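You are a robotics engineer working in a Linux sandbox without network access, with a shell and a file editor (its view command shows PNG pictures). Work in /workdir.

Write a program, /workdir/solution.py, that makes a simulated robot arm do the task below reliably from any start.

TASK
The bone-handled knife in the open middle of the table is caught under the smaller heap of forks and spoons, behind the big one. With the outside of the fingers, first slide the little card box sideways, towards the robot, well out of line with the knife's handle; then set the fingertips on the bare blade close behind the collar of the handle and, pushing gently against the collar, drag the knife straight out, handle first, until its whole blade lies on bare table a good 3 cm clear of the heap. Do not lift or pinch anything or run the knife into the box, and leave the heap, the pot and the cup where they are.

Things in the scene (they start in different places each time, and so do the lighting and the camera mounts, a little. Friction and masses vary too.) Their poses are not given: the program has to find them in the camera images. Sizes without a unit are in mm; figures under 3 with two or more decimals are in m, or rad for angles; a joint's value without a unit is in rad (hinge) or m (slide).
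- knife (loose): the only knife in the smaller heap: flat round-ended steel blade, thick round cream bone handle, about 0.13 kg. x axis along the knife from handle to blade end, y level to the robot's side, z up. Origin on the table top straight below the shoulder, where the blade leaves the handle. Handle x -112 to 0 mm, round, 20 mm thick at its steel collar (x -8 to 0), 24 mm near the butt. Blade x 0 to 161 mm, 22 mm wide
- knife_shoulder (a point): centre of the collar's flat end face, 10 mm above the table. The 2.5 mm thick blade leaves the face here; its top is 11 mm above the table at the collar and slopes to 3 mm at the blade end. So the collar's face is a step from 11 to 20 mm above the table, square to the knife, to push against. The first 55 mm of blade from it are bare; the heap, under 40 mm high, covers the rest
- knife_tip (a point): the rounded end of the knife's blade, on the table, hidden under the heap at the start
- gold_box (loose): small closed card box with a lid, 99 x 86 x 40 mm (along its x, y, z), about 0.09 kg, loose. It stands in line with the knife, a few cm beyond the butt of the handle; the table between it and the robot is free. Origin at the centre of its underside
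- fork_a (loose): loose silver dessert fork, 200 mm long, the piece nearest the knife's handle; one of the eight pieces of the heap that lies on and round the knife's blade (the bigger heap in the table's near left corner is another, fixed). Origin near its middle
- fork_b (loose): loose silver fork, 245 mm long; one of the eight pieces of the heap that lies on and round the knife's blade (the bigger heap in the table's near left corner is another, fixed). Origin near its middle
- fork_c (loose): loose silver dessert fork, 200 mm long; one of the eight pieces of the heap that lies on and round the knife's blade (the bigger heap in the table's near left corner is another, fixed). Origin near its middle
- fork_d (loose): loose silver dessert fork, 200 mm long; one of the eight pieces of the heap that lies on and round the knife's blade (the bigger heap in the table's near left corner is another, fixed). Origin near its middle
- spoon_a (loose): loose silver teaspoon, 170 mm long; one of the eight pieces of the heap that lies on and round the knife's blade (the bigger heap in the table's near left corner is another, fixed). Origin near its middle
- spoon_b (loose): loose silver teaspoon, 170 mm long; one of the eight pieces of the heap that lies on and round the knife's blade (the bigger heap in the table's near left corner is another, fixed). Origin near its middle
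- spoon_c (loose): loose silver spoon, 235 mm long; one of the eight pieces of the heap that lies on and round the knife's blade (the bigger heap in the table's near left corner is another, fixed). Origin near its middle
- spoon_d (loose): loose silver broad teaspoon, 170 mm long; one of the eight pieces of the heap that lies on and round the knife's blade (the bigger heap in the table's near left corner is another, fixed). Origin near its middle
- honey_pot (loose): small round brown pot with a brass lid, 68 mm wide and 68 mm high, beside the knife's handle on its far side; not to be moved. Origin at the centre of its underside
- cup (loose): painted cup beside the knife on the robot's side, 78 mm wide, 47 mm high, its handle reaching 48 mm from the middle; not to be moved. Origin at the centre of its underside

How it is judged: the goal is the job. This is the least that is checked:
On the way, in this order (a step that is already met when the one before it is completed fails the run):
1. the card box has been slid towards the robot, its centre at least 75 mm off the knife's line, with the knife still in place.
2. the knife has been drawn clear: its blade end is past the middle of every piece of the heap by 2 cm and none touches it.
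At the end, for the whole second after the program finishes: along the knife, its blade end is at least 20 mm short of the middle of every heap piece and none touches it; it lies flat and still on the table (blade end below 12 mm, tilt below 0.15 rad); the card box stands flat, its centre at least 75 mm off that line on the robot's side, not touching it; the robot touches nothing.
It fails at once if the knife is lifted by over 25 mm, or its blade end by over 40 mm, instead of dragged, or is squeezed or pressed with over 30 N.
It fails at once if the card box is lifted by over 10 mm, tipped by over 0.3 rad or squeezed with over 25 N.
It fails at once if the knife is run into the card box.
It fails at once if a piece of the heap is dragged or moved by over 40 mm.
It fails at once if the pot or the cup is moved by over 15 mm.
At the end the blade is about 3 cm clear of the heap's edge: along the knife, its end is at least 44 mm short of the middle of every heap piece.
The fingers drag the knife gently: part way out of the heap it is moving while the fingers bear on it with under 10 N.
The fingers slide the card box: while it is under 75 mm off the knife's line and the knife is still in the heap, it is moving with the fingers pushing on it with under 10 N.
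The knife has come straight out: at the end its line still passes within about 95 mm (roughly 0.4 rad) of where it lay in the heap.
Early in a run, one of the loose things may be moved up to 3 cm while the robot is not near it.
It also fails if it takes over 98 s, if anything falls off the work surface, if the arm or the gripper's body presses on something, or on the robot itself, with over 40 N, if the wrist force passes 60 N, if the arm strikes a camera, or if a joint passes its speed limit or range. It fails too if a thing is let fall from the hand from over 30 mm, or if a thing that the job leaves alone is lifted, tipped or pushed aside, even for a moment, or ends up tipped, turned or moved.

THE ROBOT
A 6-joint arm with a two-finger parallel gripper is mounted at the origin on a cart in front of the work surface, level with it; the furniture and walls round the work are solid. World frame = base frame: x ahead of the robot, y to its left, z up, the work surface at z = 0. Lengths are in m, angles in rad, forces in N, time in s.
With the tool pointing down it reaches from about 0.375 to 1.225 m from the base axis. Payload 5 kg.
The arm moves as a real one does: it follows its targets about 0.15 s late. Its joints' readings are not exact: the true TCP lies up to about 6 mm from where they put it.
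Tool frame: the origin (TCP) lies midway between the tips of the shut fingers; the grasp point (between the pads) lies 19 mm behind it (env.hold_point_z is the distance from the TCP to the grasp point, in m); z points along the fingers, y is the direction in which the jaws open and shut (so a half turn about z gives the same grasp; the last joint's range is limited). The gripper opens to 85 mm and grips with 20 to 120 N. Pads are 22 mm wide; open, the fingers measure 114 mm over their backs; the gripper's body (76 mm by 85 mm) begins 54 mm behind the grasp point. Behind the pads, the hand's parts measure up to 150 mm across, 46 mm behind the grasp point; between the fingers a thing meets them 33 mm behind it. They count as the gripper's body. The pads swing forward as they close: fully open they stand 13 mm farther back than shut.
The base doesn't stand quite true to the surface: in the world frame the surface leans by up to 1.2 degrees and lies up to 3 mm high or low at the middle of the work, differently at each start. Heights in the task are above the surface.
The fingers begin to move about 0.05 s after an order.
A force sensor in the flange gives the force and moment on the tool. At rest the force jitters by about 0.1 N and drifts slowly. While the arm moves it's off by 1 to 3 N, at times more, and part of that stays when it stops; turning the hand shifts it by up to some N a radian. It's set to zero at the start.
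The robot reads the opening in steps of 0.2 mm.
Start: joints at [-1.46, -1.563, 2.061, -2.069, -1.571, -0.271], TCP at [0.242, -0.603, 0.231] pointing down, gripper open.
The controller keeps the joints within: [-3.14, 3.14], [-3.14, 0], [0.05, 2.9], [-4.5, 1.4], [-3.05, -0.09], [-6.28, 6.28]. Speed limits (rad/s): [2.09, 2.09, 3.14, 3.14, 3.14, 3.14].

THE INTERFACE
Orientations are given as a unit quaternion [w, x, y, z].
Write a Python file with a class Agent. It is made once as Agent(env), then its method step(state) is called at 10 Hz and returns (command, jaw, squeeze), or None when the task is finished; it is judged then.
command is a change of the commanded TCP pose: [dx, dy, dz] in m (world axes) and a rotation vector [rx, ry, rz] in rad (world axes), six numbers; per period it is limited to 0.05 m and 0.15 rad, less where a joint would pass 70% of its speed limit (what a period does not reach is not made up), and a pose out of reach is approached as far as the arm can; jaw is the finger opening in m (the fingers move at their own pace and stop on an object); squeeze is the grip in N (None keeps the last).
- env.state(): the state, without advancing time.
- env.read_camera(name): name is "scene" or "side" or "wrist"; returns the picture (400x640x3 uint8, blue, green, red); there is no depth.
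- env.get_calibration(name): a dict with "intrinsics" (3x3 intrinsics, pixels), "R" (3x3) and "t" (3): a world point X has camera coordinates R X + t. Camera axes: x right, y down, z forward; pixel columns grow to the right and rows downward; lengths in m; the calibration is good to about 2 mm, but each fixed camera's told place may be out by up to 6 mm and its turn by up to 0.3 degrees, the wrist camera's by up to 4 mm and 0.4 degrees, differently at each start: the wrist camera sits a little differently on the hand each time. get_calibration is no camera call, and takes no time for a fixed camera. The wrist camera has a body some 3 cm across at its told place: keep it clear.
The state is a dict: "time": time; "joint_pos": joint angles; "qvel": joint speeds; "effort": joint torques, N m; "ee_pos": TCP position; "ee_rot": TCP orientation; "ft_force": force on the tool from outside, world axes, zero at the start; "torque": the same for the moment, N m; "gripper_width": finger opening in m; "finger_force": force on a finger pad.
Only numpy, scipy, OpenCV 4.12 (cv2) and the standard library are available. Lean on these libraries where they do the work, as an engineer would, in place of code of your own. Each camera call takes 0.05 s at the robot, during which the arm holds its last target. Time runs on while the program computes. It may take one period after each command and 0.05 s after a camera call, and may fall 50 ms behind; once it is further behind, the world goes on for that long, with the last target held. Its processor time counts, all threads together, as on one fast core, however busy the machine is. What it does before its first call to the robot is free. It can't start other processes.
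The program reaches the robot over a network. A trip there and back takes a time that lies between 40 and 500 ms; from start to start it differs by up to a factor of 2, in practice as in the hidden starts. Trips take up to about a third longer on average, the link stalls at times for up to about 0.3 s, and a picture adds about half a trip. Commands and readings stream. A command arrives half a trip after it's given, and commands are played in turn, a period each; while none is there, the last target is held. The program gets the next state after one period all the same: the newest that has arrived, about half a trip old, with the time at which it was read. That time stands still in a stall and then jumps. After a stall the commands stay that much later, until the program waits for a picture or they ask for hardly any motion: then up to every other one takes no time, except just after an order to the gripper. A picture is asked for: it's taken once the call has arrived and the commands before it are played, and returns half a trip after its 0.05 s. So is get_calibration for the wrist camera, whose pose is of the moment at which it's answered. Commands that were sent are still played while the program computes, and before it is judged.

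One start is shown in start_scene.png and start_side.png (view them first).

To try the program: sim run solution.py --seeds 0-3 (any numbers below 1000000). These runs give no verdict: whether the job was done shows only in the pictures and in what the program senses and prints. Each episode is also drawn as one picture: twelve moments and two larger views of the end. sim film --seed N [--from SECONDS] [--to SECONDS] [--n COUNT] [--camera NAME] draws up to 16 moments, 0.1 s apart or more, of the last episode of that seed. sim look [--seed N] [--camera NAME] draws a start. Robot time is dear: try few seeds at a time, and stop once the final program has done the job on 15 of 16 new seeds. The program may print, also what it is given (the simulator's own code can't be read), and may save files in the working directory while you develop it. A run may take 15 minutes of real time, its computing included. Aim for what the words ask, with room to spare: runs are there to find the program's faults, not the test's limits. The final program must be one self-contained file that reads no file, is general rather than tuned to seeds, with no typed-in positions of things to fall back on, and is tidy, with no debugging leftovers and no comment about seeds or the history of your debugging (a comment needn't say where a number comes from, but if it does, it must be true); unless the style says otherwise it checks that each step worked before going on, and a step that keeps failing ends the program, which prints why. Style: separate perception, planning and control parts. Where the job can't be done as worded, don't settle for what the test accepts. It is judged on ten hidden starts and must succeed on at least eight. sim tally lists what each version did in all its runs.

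View /workdir/start_scene.png

View /workdir/start_side.png

```bash
cd /workdir; ls -la; sim --help; sim run --help; sim look --help; sim film --help; nproc; python3 -c "import cv2,scipy,sys;print(cv2.__version__,scipy.__version__,sys.version)"
```

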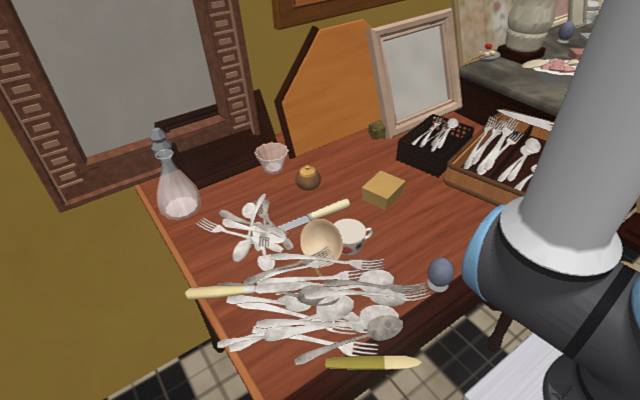

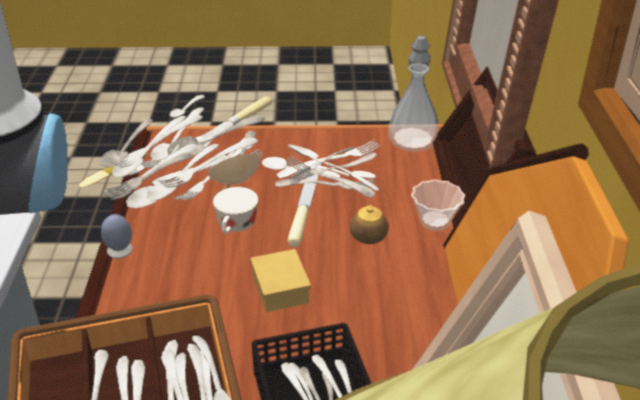

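```text
total 780
drwxr-xr-x  3 agent agent   4096 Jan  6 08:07 .
drwxr-xr-x 23 root  root    4096 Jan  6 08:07 ..
drwxr-xr-x  2 agent agent   4096 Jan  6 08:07 pics
-rw-r--r--  1 agent agent 384028 Jan  1  1970 start_scene.png
-rw-r--r--  1 agent agent 401377 Jan  1  1970 start_side.png
usage: sim [-h] {run,look,film,tally} ...

positional arguments:
  {run,look,film,tally}

options:
  -h, --help            show this help message and exit
usage: sim run [-h] [--seeds SEEDS] [--film] program

positional arguments:
  program

options:
  -h, --help     show this help message and exit
  --seeds SEEDS
  --film
usage: sim look [-h] [--seed SEED] [--camera CAMERA]

options:
  -h, --help       show this help message and exit
  --seed SEED
  --camera CAMERA
usage: sim film [-h] [--seed SEED] [--from START] [--to STOP] [--n N]
                [--camera CAMERA]

options:
  -h, --help       show this help message and exit
  --seed SEED
  --from START
  --to STOP
  --n N
  --camera CAMERA
4
4.12.0 1.16.1 3.13.15 (main, Aug  5 2026, 12:25:43) [GCC 15.3.0]
```

```bash
cd /workdir; for s in 0 1 2 3 4 5; do sim look --seed $s; done; sim look --seed 0 --camera wrist; ls pics; sim tally
```

```text
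picture: /workdir/pics/look_1.png
picture: /workdir/pics/look_2.png
picture: /workdir/pics/look_3.png
picture: /workdir/pics/look_4.png
picture: /workdir/pics/look_5.png
picture: /workdir/pics/look_6.png
picture: /workdir/pics/look_7.png
look_1.png
look_2.png
look_3.png
look_4.png
look_5.png
look_6.png
look_7.png
no runs yet
```

```bash
cd /workdir; python3 -c "
import cv2,numpy as np
I=[cv2.imread(f'pics/look_{i}.png') for i in range(1,8)]
print([i.shape for i in I])
cv2.imwrite('m.png',np.vstack([np.hstack(I[0:2]),np.hstack(I[2:4]),np.hstack(I[4:6])]))"
```

View /workdir/m.png

View /workdir/pics/look_7.png

```text
[(400, 640, 3), (400, 640, 3), (400, 640, 3), (400, 640, 3), (400, 640, 3), (400, 640, 3), (400, 640, 3)]
```

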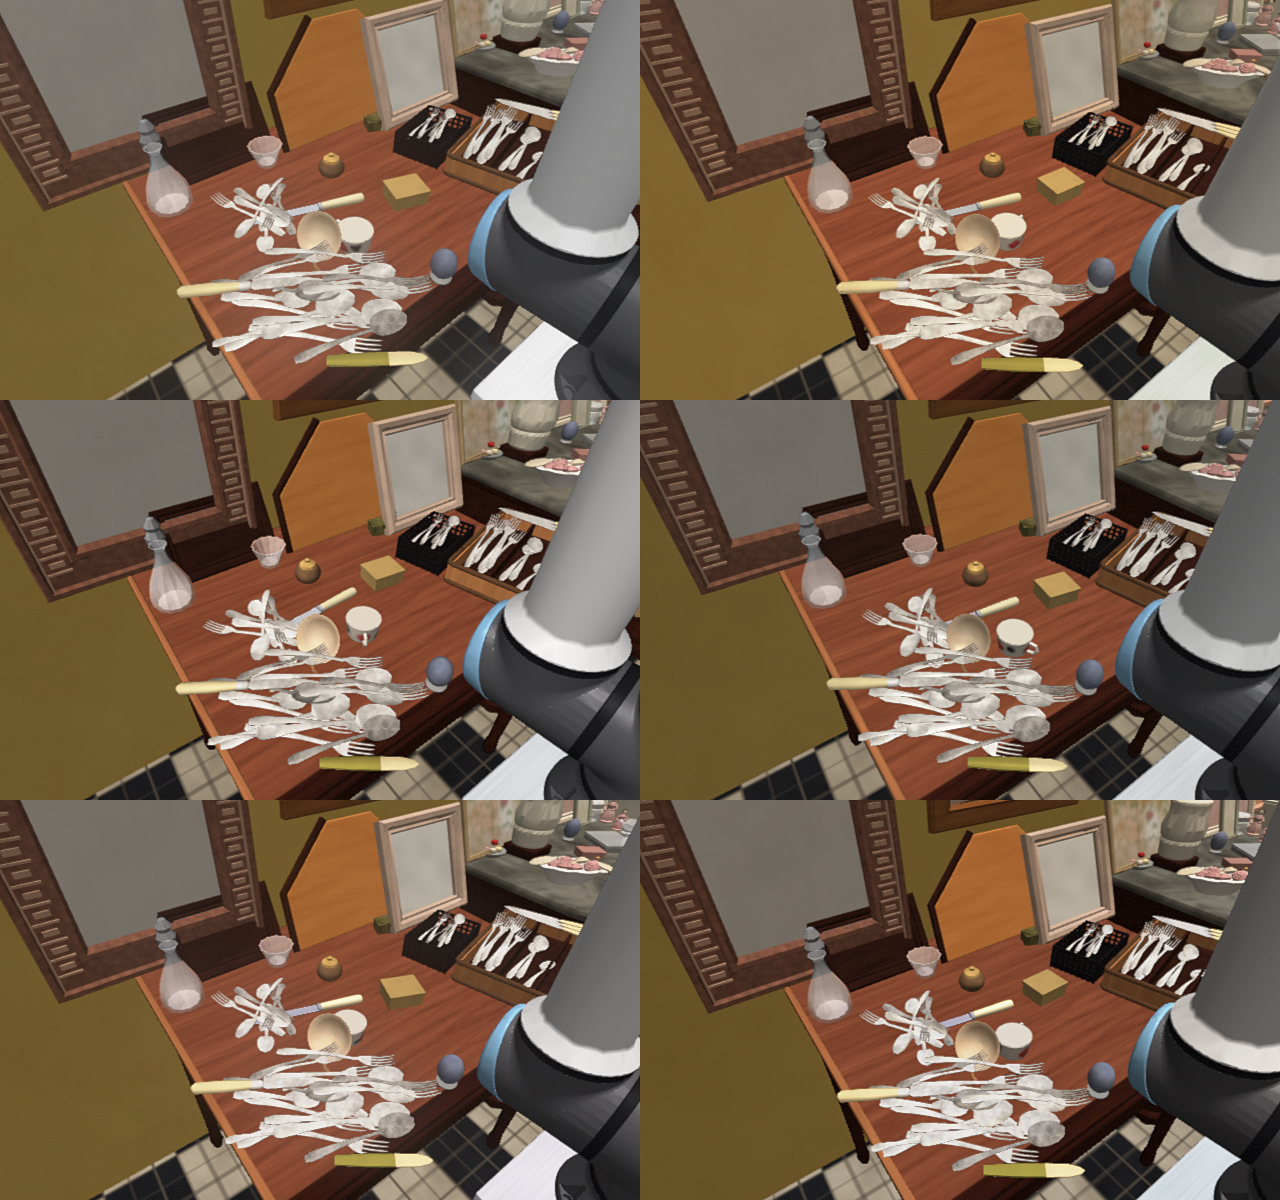

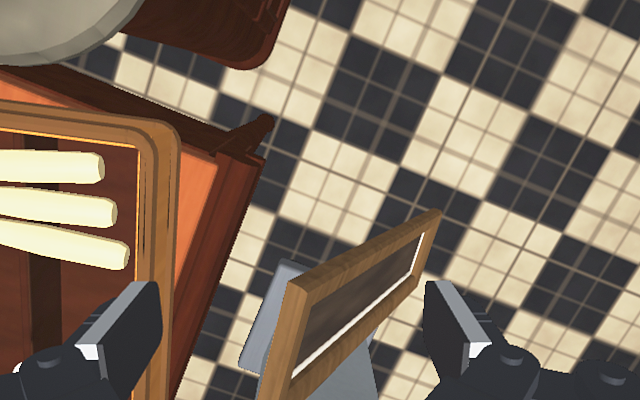

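```bash
cd /workdir; mkdir -p d; cat > probe0.py <<'E'
import numpy as np, cv2, pickle, os
class Agent:
    def __init__(s, env):
        s.env=env; np.set_printoptions(precision=4,suppress=True)
        st=env.state(); print(st, env.hold_point_z)
        D={'st':st}
        for n in ('scene','side','wrist'):
            c=env.get_calibration(n); print(n,c,-np.array(c['R']).T@c['t'], env.state()['time'])
            D[n]=(env.read_camera(n),c); print(env.state()['time'])
        pickle.dump(D,open('d/p0.pkl','wb'))
    def step(s,st): return None
E
sim run probe0.py --seeds 0; ls d pics
```

```text
seed 0: ran (3.4 s)
  peaks (forces smoothed over 0.04 s; joint_speed as a share of its limit): {'wrist_N': 0.03, 'joint_speed': 0.0}
  printed:
    {'time': 0.0, 'joint_pos': array([-1.46  , -1.5633,  2.0612, -2.0688, -1.5708, -0.271 ]), 'qvel': array([ 0.0004, -0.0001, -0.0005, -0.0001,  0.0003, -0.0002]), 'effort': array([ -0.3687, -40.8628, -41.6835,  -4.1662,  -0.007 ,   0.0123]), 'ee_pos': array([ 0.2422, -0.6032,  0.2313]), 'ee_rot': array([ 0.    ,  0.8284, -0.5601,  0.    ]), 'ft_force': array([0., 0., 0.]), 'torque': array([-0.    , -0.0007,  0.0004]), 'finger_force': 0.0, 'gripper_width': 0.08541} 0.0187
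    scene {'intrinsics': array([[399.3381,   0.    , 322.1376],
           [  0.    , 399.3381, 196.4202],
           [  0.    ,   0.    ,   1.    ]]), 'R': array([[-0.6019, -0.798 , -0.0303],
           [-0.5062,  0.4107, -0.7583],
           [ 0.6176, -0.4411, -0.6512]]), 't': array([0.4468, 0.3094, 0.6011])} [0.0543 0.4946 0.6396] 0.0
    0.3917
    side {'intrinsics': array([[765.2204,   0.    , 314.1009],
           [  0.    , 765.2204, 193.7743],
           [  0.    ,   0.    ,   1.    ]]), 'R': array([[ 0.9998,  0.0042, -0.0195],
           [-0.0133, -0.59  , -0.8073],
           [-0.0149,  0.8074, -0.5898]]), 't': array([-0.6282,  0.1086,  1.2657])} [ 0.6484 -0.9552  0.8219] 0.3917
    0.9917
    wrist {'intrinsics': array([[438.5415,   0.    , 317.219 ],
           [  0.    , 438.5415, 201.9838],
           [  0.    ,   0.    ,   1.    ]]), 'R': array([[-0.928 , -0.3725, -0.0006],
           [-0.3583,  0.8923,  0.2744],
           [-0.1017,  0.2549, -0.9616]]), 't': array([-0.0091,  0.5897,  0.5576])} [ 0.2596 -0.6717  0.3743] 1.35
    1.9333
1 run
d:
p0.pkl

pics:
look_1.png
look_2.png
look_3.png
look_4.png
look_5.png
look_6.png
look_7.png
```

```bash
cd /workdir; cat > util.py <<'E'
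import numpy as np, cv2, pickle
def ortho(img,c,z=0,x0=0.2,x1=1.1,y0=-0.7,y1=0.6,res=0.001,grid=True):
    xs=np.arange(x1,x0,-res); ys=np.arange(y1,y0,-res)
    X,Y=np.meshgrid(xs,ys,indexing='ij')
    P=np.stack([X,Y,np.full_like(X,z)],-1)@np.array(c['R']).T+c['t']
    p=P@np.array(c['intrinsics']).T
    o=cv2.remap(img,(p[...,0]/p[...,2]).astype('f4'),(p[...,1]/p[...,2]).astype('f4'),cv2.INTER_CUBIC)
    if grid:
      for x in np.arange(np.ceil(x0*10)/10,x1,.1):
        r=int((x1-x)/res); cv2.line(o,(0,r),(o.shape[1],r),(0,255,0),1); cv2.putText(o,'%.1f'%x,(2,r-2),0,.4,(255,255,255))
      for y in np.arange(np.ceil(y0*10)/10,y1,.1):
        r=int((y1-y)/res); cv2.line(o,(r,0),(r,o.shape[0]),(0,255,0),1); cv2.putText(o,'%.1f'%y,(r+2,12),0,.4,(255,255,255))
    return o
E
python3 -c "
from util import *
D=pickle.load(open('d/p0.pkl','rb'))
cv2.imwrite('m.png',np.vstack([ortho(*D[n],x0=.3,x1=1.0) for n in ('scene','side')]))
q=D['st']['joint_pos']
for d,a in (([0.1807,0,0,0.17415,0.11985,0.11655],[0,-0.6127,-0.57155,0,0,0]),([0.1625,0,0,0.1333,0.0997,0.0996],[0,-0.425,-0.3922,0,0,0])):
  al=[np.pi/2,0,0,np.pi/2,-np.pi/2,0];T=np.diag([-1.,-1,1,1])
  for i in range(6):
    c,s,ca,sa=np.cos(q[i]),np.sin(q[i]),np.cos(al[i]),np.sin(al[i])
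    T=T@np.array([[c,-s*ca,s*sa,a[i]*c],[s,c*ca,-c*sa,a[i]*s],[0,sa,ca,d[i]],[0,0,0,1]])
  print(T.round(4))
"
```

View /workdir/m.png

```text
[[-9.280e-01 -3.726e-01  0.000e+00  2.424e-01]
 [-3.726e-01  9.280e-01 -1.000e-04 -6.035e-01]
 [ 0.000e+00 -1.000e-04 -1.000e+00  4.039e-01]
 [ 0.000e+00  0.000e+00  0.000e+00  1.000e+00]]
[[-9.280e-01 -3.726e-01  0.000e+00  1.820e-01]
 [-3.726e-01  9.280e-01 -1.000e-04 -4.300e-01]
 [ 0.000e+00 -1.000e-04 -1.000e+00  3.006e-01]
 [ 0.000e+00  0.000e+00  0.000e+00  1.000e+00]]
```

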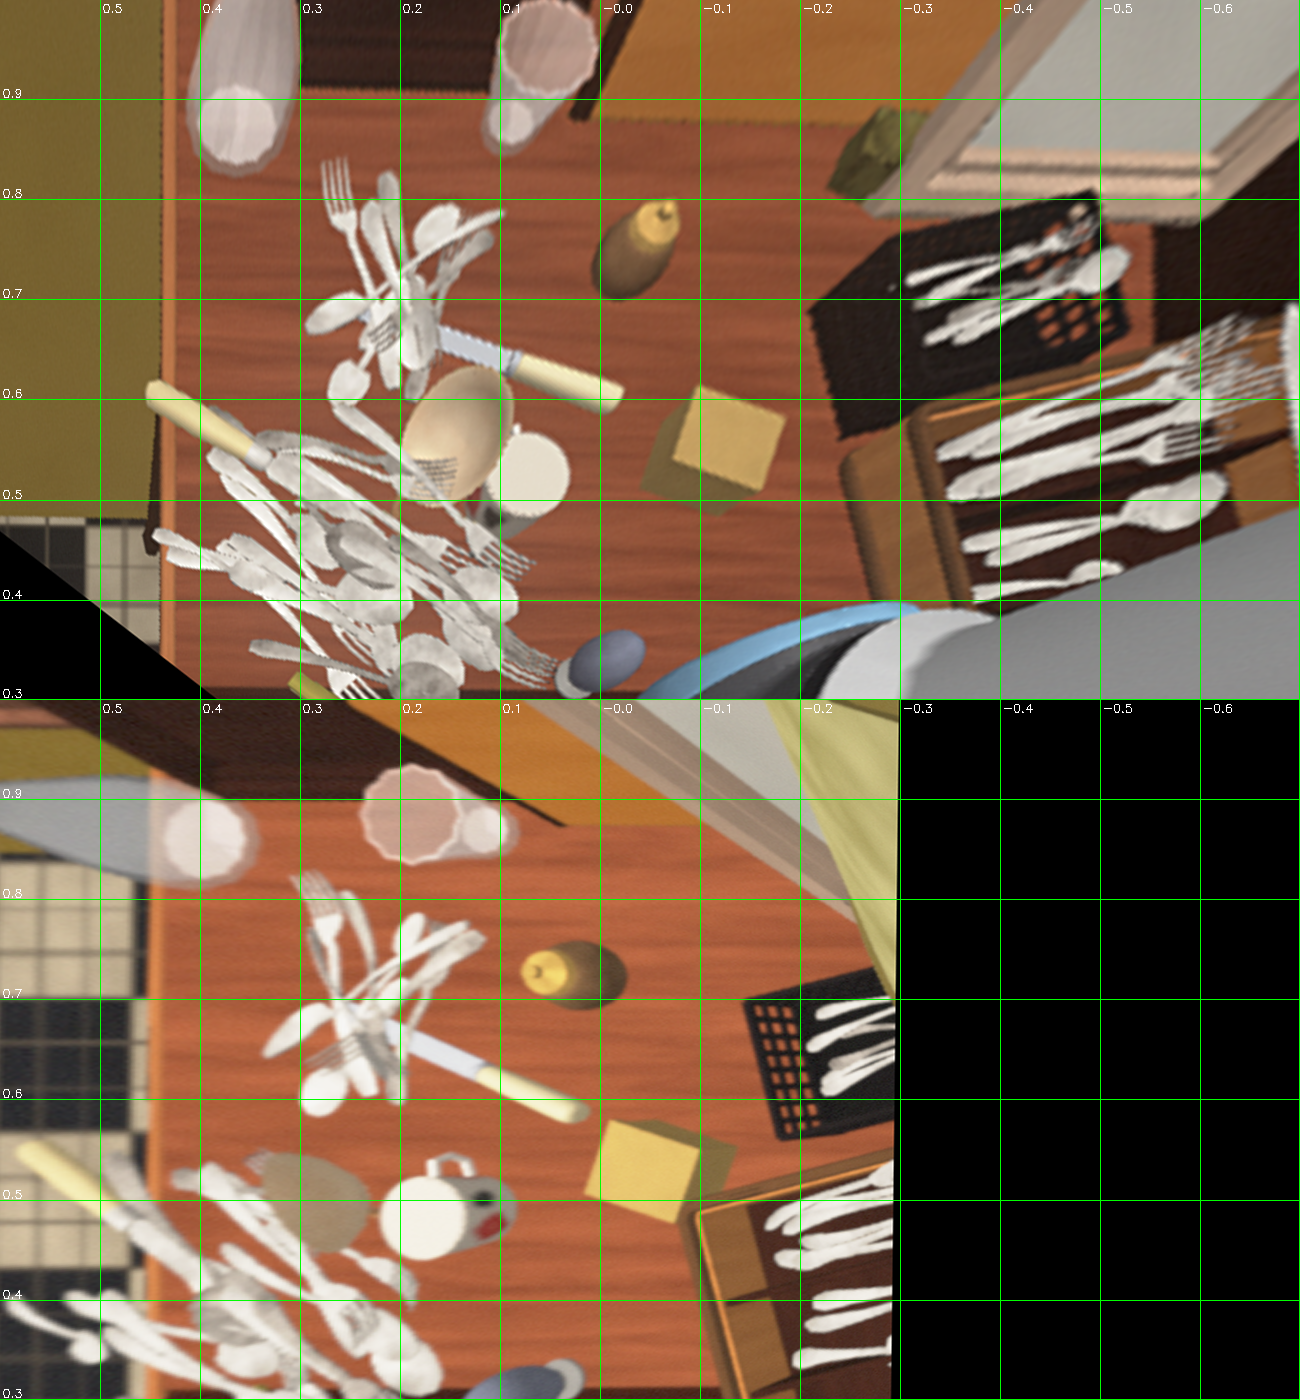

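```bash
cd /workdir; cat > probe1.py <<'E'
import numpy as np, cv2, pickle, os, glob
from scipy.spatial.transform import Rotation as Ro
def rot(st): q=st['ee_rot']; return Ro.from_quat([q[1],q[2],q[3],q[0]])
def down(y): return Ro.from_euler('z',y)*Ro.from_euler('x',np.pi)
class Agent:
    def __init__(s, env):
        s.env=env; s.st=env.state(); s.p=np.array(s.st['ee_pos']); s.r=rot(s.st); s.jaw=0.085
        s.g=s.run(); s.D={'log':[],'im':[]}
    def step(s,st):
        s.st=st; s.D['log'].append((st,s.p.copy()))
        c=next(s.g,None)
        if c is None: pickle.dump(s.D,open('d/s%d.pkl'%len(glob.glob('d/s*.pkl')),'wb')); return None
        return c,s.jaw,20
    def cmd(s,p,r):
        c=np.r_[p-s.p,(r*s.r.inv()).as_rotvec()]; s.p=np.array(p);s.r=r; return c
    def move(s,p,y,v=.25):
        p0,r0=s.p.copy(),s.r; w=(down(y)*r0.inv()).as_rotvec(); p=np.array(p)
        n=int(max(np.linalg.norm(p-p0)/v,np.linalg.norm(w)/.7)*15)+3
        for i in range(1,n+1):
            u=i/n;u=u*u*(3-2*u); yield s.cmd(p0+u*(p-p0),Ro.from_rotvec(u*w)*r0)
    def wait(s,n):
        for i in range(n): yield np.zeros(6)
    def snap(s,names):
        yield from s.wait(6)
        for n in names:
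            im=s.env.read_camera(n); c=s.env.get_calibration(n); s.D['im'].append((n,im,c,s.env.state(),s.p.copy()))
    def run(s):
        yield from s.snap(['side','scene'])
        yield from s.move([.26,-.55,.32],-1.19)
        yield from s.move([.5,-.2,.32],-.4)
        yield from s.move([.62,0.03,.30],0)
        yield from s.snap(['wrist','side','scene'])
        s.jaw=0
        yield from s.move([.62,-.08,.2],0)
        yield from s.snap(['wrist'])
        yield from s.move([.62,0.1,.12],0)
        yield from s.snap(['wrist','side'])
        yield from s.move([.42,-.06,.15],0)
        yield from s.move([.41,-.06,.02],0)
        yield from s.snap(['wrist','side'])
        f0=s.st['ft_force'][2]
        while s.st['ft_force'][2]-f0<3 and s.p[2]>-.015: yield s.cmd(s.p-[0,0,.0004],s.r)
        yield from s.wait(10)
        for i in range(25): yield s.cmd(s.p+[0,0,.0002],s.r)
        yield from s.move([.41,-.06,.03],0)
        yield from s.wait(5)
E
sim run probe1.py --seeds 0; sim run probe1.py --seeds 2; ls d pics
```

```text
seed 0: stopped at 26.55 s: the force at the wrist passed 60 N (26.55 s)
  peaks (forces smoothed over 0.04 s; joint_speed as a share of its limit): {'wrist_N': 60.19, 'joint_speed': 0.19}
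seed 0 drawn, picture: /workdir/pics/film_2_0.png
1 run
seed 2: stopped at 29.20 s: the force at the wrist passed 60 N (29.2 s)
  peaks (forces smoothed over 0.04 s; joint_speed as a share of its limit): {'wrist_N': 61.27, 'joint_speed': 0.19}
seed 2 drawn, picture: /workdir/pics/film_3_2.png
1 run
d:
p0.pkl

pics:
film_2_0.png
film_3_2.png
look_1.png
look_2.png
look_3.png
look_4.png
look_5.png
look_6.png
look_7.png
```

View /workdir/pics/film_2_0.png

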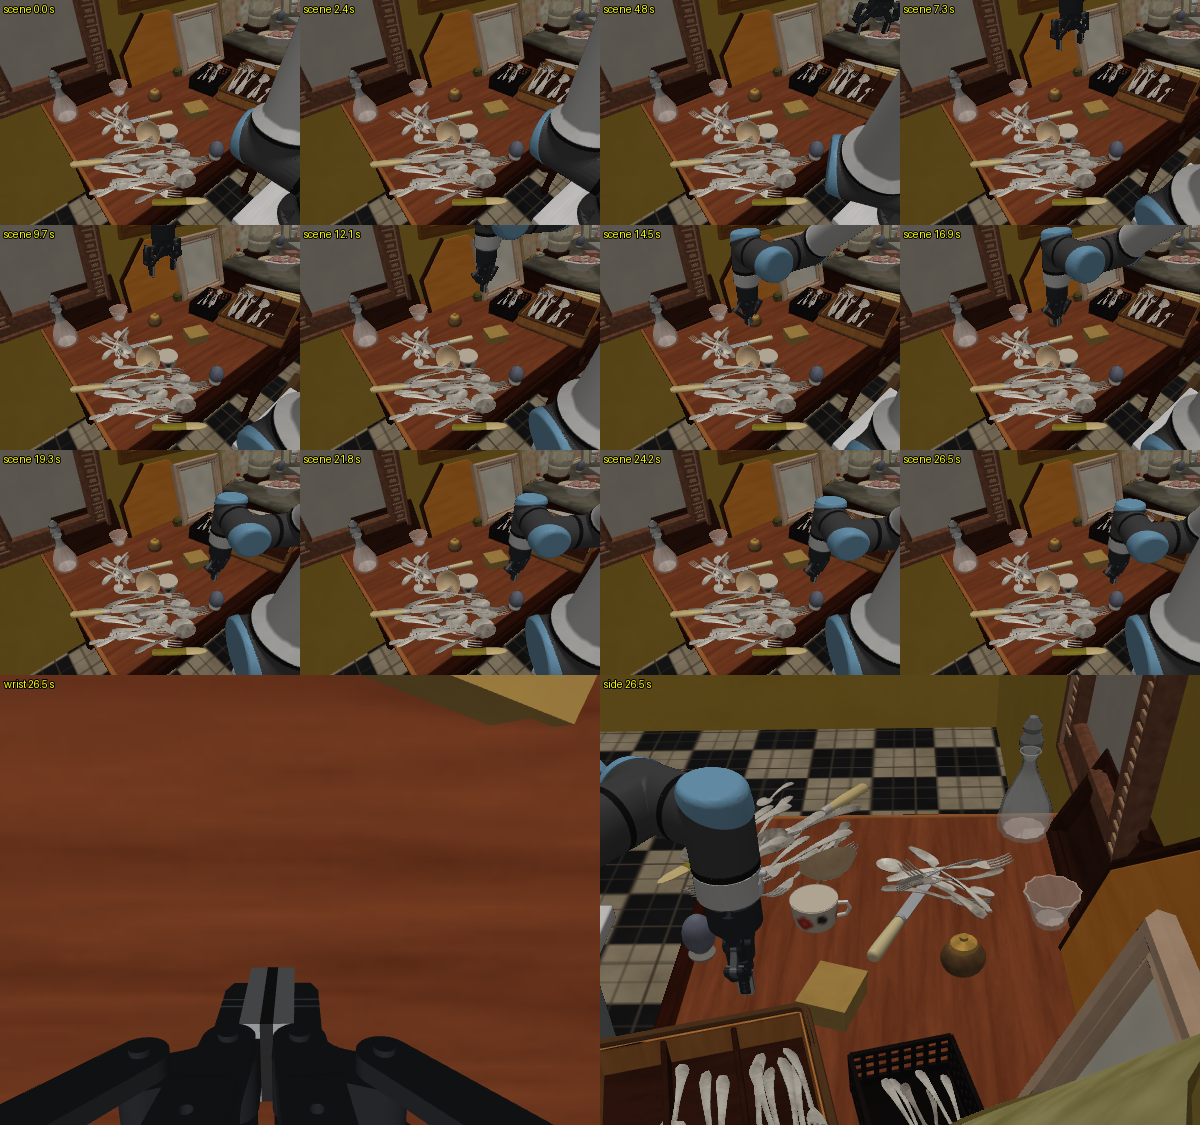

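```bash
cd /workdir; python3 - <<'E'
s=open('probe1.py').read()
s=s.replace("s.g=s.run(); s.D={'log':[],'im':[]}","s.g=s.run(); s.f=open('d/s%d.pkl'%len(glob.glob('d/s*.pkl')),'wb')")
s=s.replace("s.D['log'].append((st,s.p.copy()))","pickle.dump(('log',st,s.p.copy()),s.f); s.f.flush()")
s=s.replace("pickle.dump(s.D,open('d/s%d.pkl'%len(glob.glob('d/s*.pkl')),'wb')); ","")
s=s.replace("s.D['im'].append((n,im,c,s.env.state(),s.p.copy()))","pickle.dump((n,im,c,s.env.state(),s.p.copy()),s.f)")
s=s.replace("[.41,-.06,.02]","[.41,-.06,.013]").replace("f0<3","f0<1.5").replace("[0,0,.0004]","[0,0,.0001]").replace("range(25): yield s.cmd(s.p+[0,0,.0002]","range(25): yield s.cmd(s.p+[0,0,.00005]")
open('probe1.py','w').write(s)
E
cat >> util.py <<'E'
def load(fn):
    f=open(fn,'rb'); L=[];I=[]
    while 1:
        try: r=pickle.load(f)
        except EOFError: break
        (L if r[0]=='log' else I).append(r)
    return L,I
E
sim run probe1.py --seeds 2; python3 -c "
from util import *
np.set_printoptions(precision=2,suppress=True,linewidth=150)
L,I=load('d/s0.pkl')
for i,(_,st,p) in enumerate(L):
  if i%8==0 or i>len(L)-65: print('%.2f'%st['time'],p*1e3,(st['ee_pos']-p)*1e3,st['ft_force'],st['gripper_width'])
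from scipy.spatial.transform import Rotation as Ro
for n,im,c,st,p in I:
  if n=='wrist':
    R=Ro.from_quat(np.roll(st['ee_rot'],-1)).as_matrix(); print(R.T@(-c['R'].T@c['t']-st['ee_pos'])*1e3, Ro.from_matrix(c['R']@R).as_rotvec()*1e3)
W=[i[1] for i in I]
cv2.imwrite('m.png',np.vstack([np.hstack([W[2],W[3]]),np.hstack([W[5],W[6]]),np.hstack([W[7],W[4]])]))
"
```

View /workdir/m.png

```text
seed 2: ran (45.78 s)
  peaks (forces smoothed over 0.04 s; joint_speed as a share of its limit): {'wrist_N': 55.98, 'joint_speed': 0.19}
seed 2 drawn, picture: /workdir/pics/film_4_2.png
1 run
0.00 [ 242.18 -603.22  231.34] [0. 0. 0.] [0. 0. 0.] 0.08541
2.01 [ 244.43 -596.5   242.53] [ -2.25  -6.72 -11.19] [-0.13 -0.07 -0.06] 0.084972
2.83 [ 260.9  -548.69  320.  ] [-11.71 -33.78 -54.02] [-0.89  0.06 -1.21] 0.084972
3.55 [ 318.45 -464.76  320.  ] [-54.41 -79.45  -0.08] [ 0.02 -0.64  0.22] 0.084972
4.43 [ 417.98 -319.61  320.  ] [ -77.88 -114.21    0.05] [-0.35  0.1  -0.07] 0.084972
5.23 [ 492.33 -211.19  320.  ] [-53.   -77.91   0.02] [ 0.22  0.97 -0.42] 0.084972
5.99 [ 522.63 -156.62  316.23] [-25.6  -47.75   3.78] [0.15 1.36 0.01] 0.084972
6.83 [597.37 -13.38 303.77] [ -59.19 -114.15    9.95] [0.64 1.05 0.65] 0.084972
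7.59 [620.  30. 300.] [-13.01 -25.31   2.23] [0.58 1.67 0.76] 0.084972
10.90 [620.   -17.52 256.8 ] [-0.   47.52 43.2 ] [-0.08  1.41  0.28] 0.084972
11.74 [620. -80. 200.] [ 0.26 46.2  41.97] [-0.06  2.64  0.74] 0.0
13.64 [620.   -44.31 184.14] [ -0.   -35.69  15.86] [0.08 1.64 0.06] 0.0
14.46 [620.    90.03 124.43] [  0.32 -93.17  41.41] [-0.08  1.74 -0.42] 0.0
15.18 [620. 100. 120.] [-0.08 -2.35  0.98] [-0.7   2.18  0.07] 0.0
18.06 [536.6   33.28 132.51] [ 75.51  60.37 -11.35] [0.29 2.06 0.3 ] 0.0
18.81 [426.86 -54.51 148.97] [ 86.34  68.6  -12.67] [0.04 1.88 0.21] 0.0
19.59 [414.32 -60.    72.18] [ 8.68  2.32 77.41] [-1.32  1.25  0.16] 0.0
20.46 [410. -60.  13.] [ 2.5  -0.19 30.11] [-0.28  2.3   0.25] 0.0
23.15 [410.  -60.   12.5] [-0.  -0.   0.5] [-0.36  1.75  0.23] 0.0
23.96 [410.  -60.   11.7] [-0.   -0.    0.62] [-0.23  1.74  0.51] 0.0
24.76 [410.  -60.   10.9] [-0.   -0.    0.59] [-0.35  1.6   0.62] 0.0
25.43 [410.  -60.   10.1] [-0.    0.    0.76] [-0.39  1.46  0.37] 0.0
26.32 [410.  -60.    9.3] [-0.   -0.    0.61] [-0.04  1.26  0.17] 0.0
27.13 [410.  -60.    8.5] [-0.    0.    0.65] [-0.39  0.88  0.22] 0.0
27.83 [410.  -60.    7.7] [-0.  -0.   0.7] [-0.47  1.05  0.42] 0.0
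28.75 [410.  -60.    6.9] [ 0.   -0.    0.61] [0.04 1.35 0.34] 0.0
29.53 [410.  -60.    6.1] [-0.    0.    0.58] [-0.28  1.17  0.42] 0.0
30.35 [410.  -60.    5.3] [-0.   -0.    0.61] [-0.41  1.29  0.7 ] 0.0
31.16 [410.  -60.    4.5] [-0.   -0.    0.69] [-0.31  1.35  0.41] 0.0
31.93 [410.  -60.    3.7] [-0.   -0.    0.61] [-0.11  1.95  0.39] 0.0
32.71 [410.  -60.    2.9] [-0.   -0.    0.62] [-0.52  1.59  0.27] 0.0
33.54 [410.  -60.    2.1] [-0.    0.    0.59] [-0.78  1.81  0.02] 0.0
34.25 [410.  -60.    1.3] [-0.   0.   0.7] [-0.29  1.29  0.23] 0.0
35.07 [410.  -60.    0.5] [-0.   -0.    0.69] [-0.4   1.41 -0.08] 0.0
35.94 [410.  -60.   -0.3] [-0.   0.   0.6] [-0.07  1.56 -0.24] 0.0
36.68 [410.  -60.   -1.1] [-0.   -0.    0.66] [-0.3   1.38 -0.2 ] 0.0
37.54 [410.  -60.   -1.9] [-0.    0.    0.61] [-0.34  1.88  0.21] 0.0
37.59 [410.  -60.   -2.1] [-0.    0.    0.76] [-0.09  1.61  0.28] 0.0
37.78 [410.  -60.   -2.2] [-0.    0.    0.67] [0.13 1.75 0.29] 0.0
37.90 [410.  -60.   -2.3] [-0.   -0.    0.65] [0.11 1.64 0.88] 0.0
38.02 [410.  -60.   -2.4] [-0.01  0.    0.65] [-0.09  1.37  0.46] 0.0
38.16 [410.  -60.   -2.5] [-0.    0.    0.65] [0.08 1.63 0.43] 0.0
38.26 [410.  -60.   -2.6] [-0.   -0.    0.61] [0.15 1.4  0.17] 0.0
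38.28 [410.  -60.   -2.7] [-0.   -0.    0.68] [-0.26  1.31  0.25] 0.0
38.38 [410.  -60.   -2.8] [-0.    0.    0.66] [-0.22  1.72  0.59] 0.0
38.52 [410.  -60.   -2.9] [-0.01  0.    0.61] [0.03 1.54 0.31] 0.0
38.65 [410. -60.  -3.] [-0.   -0.    0.59] [-0.15  1.79  0.14] 0.0
38.75 [410.  -60.   -3.1] [-0.   -0.    0.59] [-0.13  1.7   0.26] 0.0
38.83 [410.  -60.   -3.2] [-0.    0.    0.61] [-0.26  1.78  0.44] 0.0
38.92 [410.  -60.   -3.3] [-0.    0.    0.61] [-0.13  1.78  0.34] 0.0
39.05 [410.  -60.   -3.4] [-0.   -0.    0.59] [0.03 1.76 0.3 ] 0.0
39.12 [410.  -60.   -3.5] [-0.    0.    0.62] [-0.02  1.69  0.36] 0.0
39.22 [410.  -60.   -3.6] [-0.   -0.    0.62] [-0.36  1.86  0.28] 0.0
39.34 [410.  -60.   -3.7] [-0.01  0.    0.6 ] [-0.19  1.74  0.17] 0.0
39.42 [410.  -60.   -3.8] [-0.    0.    0.63] [-0.33  1.65  0.3 ] 0.0
39.52 [410.  -60.   -3.9] [-0.    0.    0.65] [-0.33  1.55  0.17] 0.0
39.64 [410. -60.  -4.] [ 0.01 -0.01  0.68] [-1.16  1.97  2.64] 0.0
39.74 [410. -60.  -4.] [ 0.03 -0.01  0.62] [-3.63  3.19  8.32] 0.0
39.84 [410. -60.  -4.] [ 0.04 -0.03  0.57] [-6.96  4.68 15.61] 0.0
39.89 [410. -60.  -4.] [ 0.05 -0.03  0.55] [-8.22  5.52 19.44] 0.0
39.99 [410. -60.  -4.] [ 0.07 -0.07  0.49] [-13.69   7.98  32.36] 0.0
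40.16 [410. -60.  -4.] [ 0.1  -0.1   0.42] [-19.82  10.33  46.74] 0.0
40.22 [410. -60.  -4.] [ 0.11 -0.11  0.41] [-21.14  11.1   49.29] 0.0
40.32 [410. -60.  -4.] [ 0.12 -0.11  0.4 ] [-21.54  11.16  50.47] 0.0
40.44 [410. -60.  -4.] [ 0.11 -0.11  0.4 ] [-21.87  11.28  51.  ] 0.0
40.54 [410. -60.  -4.] [ 0.11 -0.11  0.4 ] [-21.62  11.45  50.68] 0.0
40.66 [410. -60.  -4.] [ 0.12 -0.11  0.4 ] [-21.6   11.35  50.37] 0.0
40.70 [410.   -60.    -3.95] [ 0.11 -0.11  0.35] [-21.84  11.36  50.91] 0.0
40.79 [410.  -60.   -3.9] [ 0.11 -0.11  0.3 ] [-21.59  11.55  50.89] 0.0
40.91 [410.   -60.    -3.85] [ 0.12 -0.11  0.25] [-21.6   11.29  50.74] 0.0
41.01 [410.  -60.   -3.8] [ 0.11 -0.11  0.2 ] [-21.78  11.22  51.  ] 0.0
41.08 [410.   -60.    -3.75] [ 0.12 -0.11  0.15] [-21.78  11.19  50.9 ] 0.0
41.17 [410.  -60.   -3.7] [ 0.11 -0.11  0.1 ] [-21.77  11.28  50.48] 0.0
41.34 [410.   -60.    -3.65] [ 0.1  -0.1   0.08] [-19.42  10.17  45.54] 0.0
41.41 [410.  -60.   -3.6] [ 0.1  -0.09  0.04] [-18.49   9.77  42.75] 0.0
41.51 [410.   -60.    -3.55] [ 0.09 -0.08  0.01] [-16.6    9.15  38.82] 0.0
41.62 [410.  -60.   -3.5] [ 0.08 -0.07 -0.02] [-14.6    8.18  34.26] 0.0
41.76 [410.   -60.    -3.45] [ 0.07 -0.06 -0.05] [-12.41   7.18  29.07] 0.0
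41.84 [410.  -60.   -3.4] [ 0.06 -0.05 -0.08] [-11.27   6.41  25.61] 0.0
41.94 [410.   -60.    -3.35] [ 0.06 -0.05 -0.11] [-9.66  5.89 21.72] 0.0
42.02 [410.  -60.   -3.3] [ 0.05 -0.04 -0.14] [-8.36  5.2  18.62] 0.0
42.12 [410.   -60.    -3.25] [ 0.04 -0.03 -0.17] [-6.57  4.47 15.03] 0.0
42.26 [410.  -60.   -3.2] [ 0.04 -0.02 -0.2 ] [-5.37  3.83 11.87] 0.0
42.33 [410.   -60.    -3.15] [ 0.03 -0.02 -0.24] [-4.71  3.88 10.01] 0.0
42.43 [410.  -60.   -3.1] [ 0.02 -0.01 -0.26] [-2.99  2.81  7.03] 0.0
42.50 [410.   -60.    -3.05] [ 0.02 -0.01 -0.28] [-1.77  2.25  3.74] 0.0
42.60 [410. -60.  -3.] [ 0.   -0.   -0.29] [-0.64  1.62  1.03] 0.0
42.73 [410.   -60.    -2.95] [ 0.  -0.  -0.3] [-0.2   1.34  0.13] 0.0
42.86 [410.  -60.   -2.9] [-0.  -0.  -0.3] [-0.08  1.34  0.24] 0.0
42.96 [410.   -60.    -2.85] [-0.  -0.  -0.3] [-0.54  1.12 -0.02] 0.0
42.99 [410.  -60.   -2.8] [-0.    0.   -0.34] [-0.46  1.36  0.17] 0.0
43.09 [410.   -60.    -2.75] [-0.    0.   -0.34] [-0.43  1.24  0.16] 0.0
43.25 [410.   -60.     2.37] [-0.    0.   -5.38] [-0.8   1.21  0.14] 0.0
43.33 [410.   -60.    13.63] [ -0.     0.   -16.59] [-0.47  1.39 -0.05] 0.0
43.43 [410.   -60.    24.88] [ -0.   -0.  -27.8] [-0.36  1.08  0.05] 0.0
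43.52 [410. -60.  30.] [ -0.    -0.   -32.88] [-0.65  1.46  0.17] 0.0
43.61 [410. -60.  30.] [ -0.     0.   -32.83] [-0.22  1.47  0.16] 0.0
43.67 [410. -60.  30.] [ -0.     0.   -32.79] [-0.13  1.23 -0.06] 0.0
43.77 [410. -60.  30.] [ -0.09   0.04 -31.31] [-0.06  1.64  0.  ] 0.0
43.80 [410. -60.  30.] [ -0.12   0.05 -30.02] [ 0.13  1.95 -0.77] 0.0
44.04 [410. -60.  30.] [ 0.15 -0.09 -9.13] [-0.45  1.71  0.22] 0.0
[  70.02    9.37 -143.  ] [  217.8    218.78 -1559.78]
[  70.02    9.37 -143.  ] [  217.8    218.79 -1559.78]
[  70.02    9.37 -143.  ] [  217.8    218.78 -1559.77]
[  70.02    9.37 -143.  ] [  217.8    218.79 -1559.78]
```

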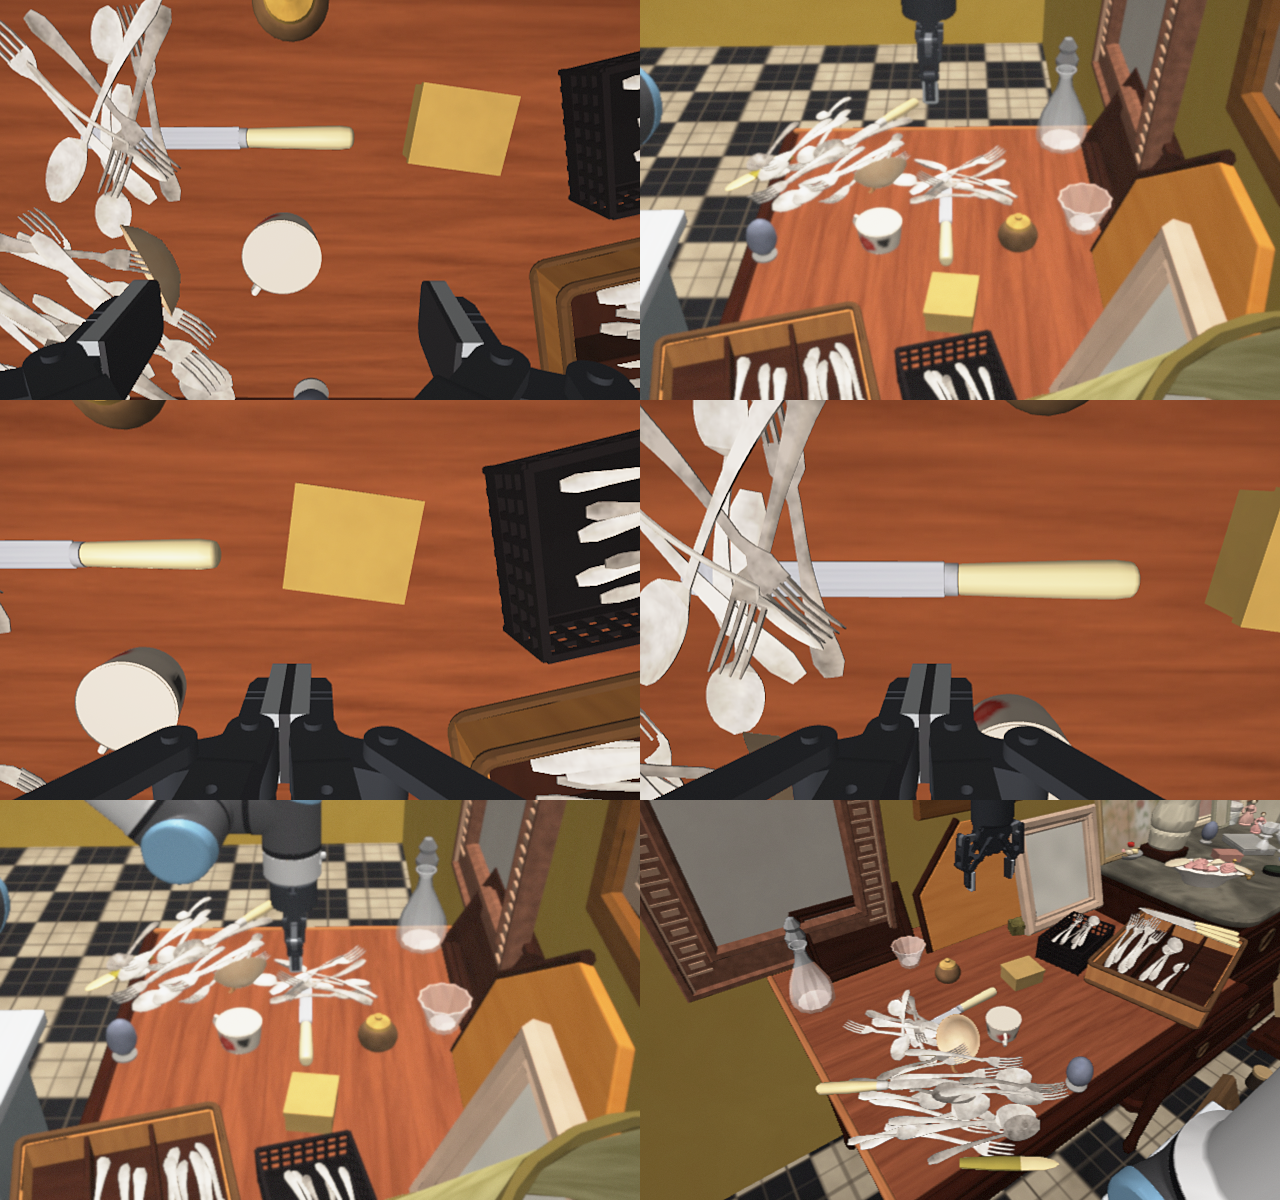

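```bash
cd /workdir; rm pics/look_*; for s in 0 1 3 4 5 6 7 8 9 10 11 12 13 14 15 16; do sim look --seed $s --camera side >/dev/null; done; python3 -c "
from util import *
import glob,re
F=sorted(glob.glob('pics/look_*'),key=lambda f:int(re.findall(r'\d+',f)[0]))
I=[cv2.imread(f)[120:380,90:450] for f in F]
cv2.imwrite('m.png',np.vstack([np.hstack(I[i:i+4]) for i in range(0,16,4)]))
L,I=load('d/s0.pkl')
z=lambda a:cv2.resize(a,None,fx=5,fy=5,interpolation=cv2.INTER_NEAREST)
cv2.imwrite('m2.png',np.vstack([np.hstack([z(I[2][1][265:365,70:190]),z(I[2][1][265:365,400:520])]),np.hstack([z(I[6][1][250:350,230:350]),z(I[6][1][130:230,260:380])])]))
for n,im,c,st,p in I[:3]: print(n,c['intrinsics'])
h=cv2.cvtColor(I[2][1],cv2.COLOR_BGR2HSV)
for nm,(u,v) in dict(table=(400,220),t2=(350,60),box=(460,130),side=(413,125),handle=(300,138),blade=(210,138),cup=(280,255),lid=(290,5),pot=(290,32),tray=(545,290),ladle=(165,265),spoon=(65,170)).items(): print(nm,I[2][1][v,u],h[v,u])
"
```

View /workdir/m.png

View /workdir/m2.png

```text
side [[765.22039189   0.         314.10086775]
 [  0.         765.22039189 193.77430126]
 [  0.           0.           1.        ]]
scene [[399.33808005   0.         322.13761703]
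 [  0.         399.33808005 196.42022792]
 [  0.           0.           1.        ]]
wrist [[438.54152973   0.         317.21900044]
 [  0.         438.54152973 201.98383834]
 [  0.           0.           1.        ]]
table [ 47  81 154] [ 10 177 154]
t2 [ 49  83 160] [  9 177 160]
box [ 86 169 213] [ 20 152 213]
side [ 54 101 128] [ 19 147 128]
handle [201 239 245] [ 26  46 245]
blade [214 209 209] [120   6 214]
cup [212 224 234] [ 16  24 234]
lid [ 68 152 201] [ 19 169 201]
pot [46 70 95] [ 15 132  95]
tray [ 44  89 140] [ 14 175 140]
ladle [ 65  86 105] [ 16  97 105]
spoon [217 223 228] [ 16  12 228]
```

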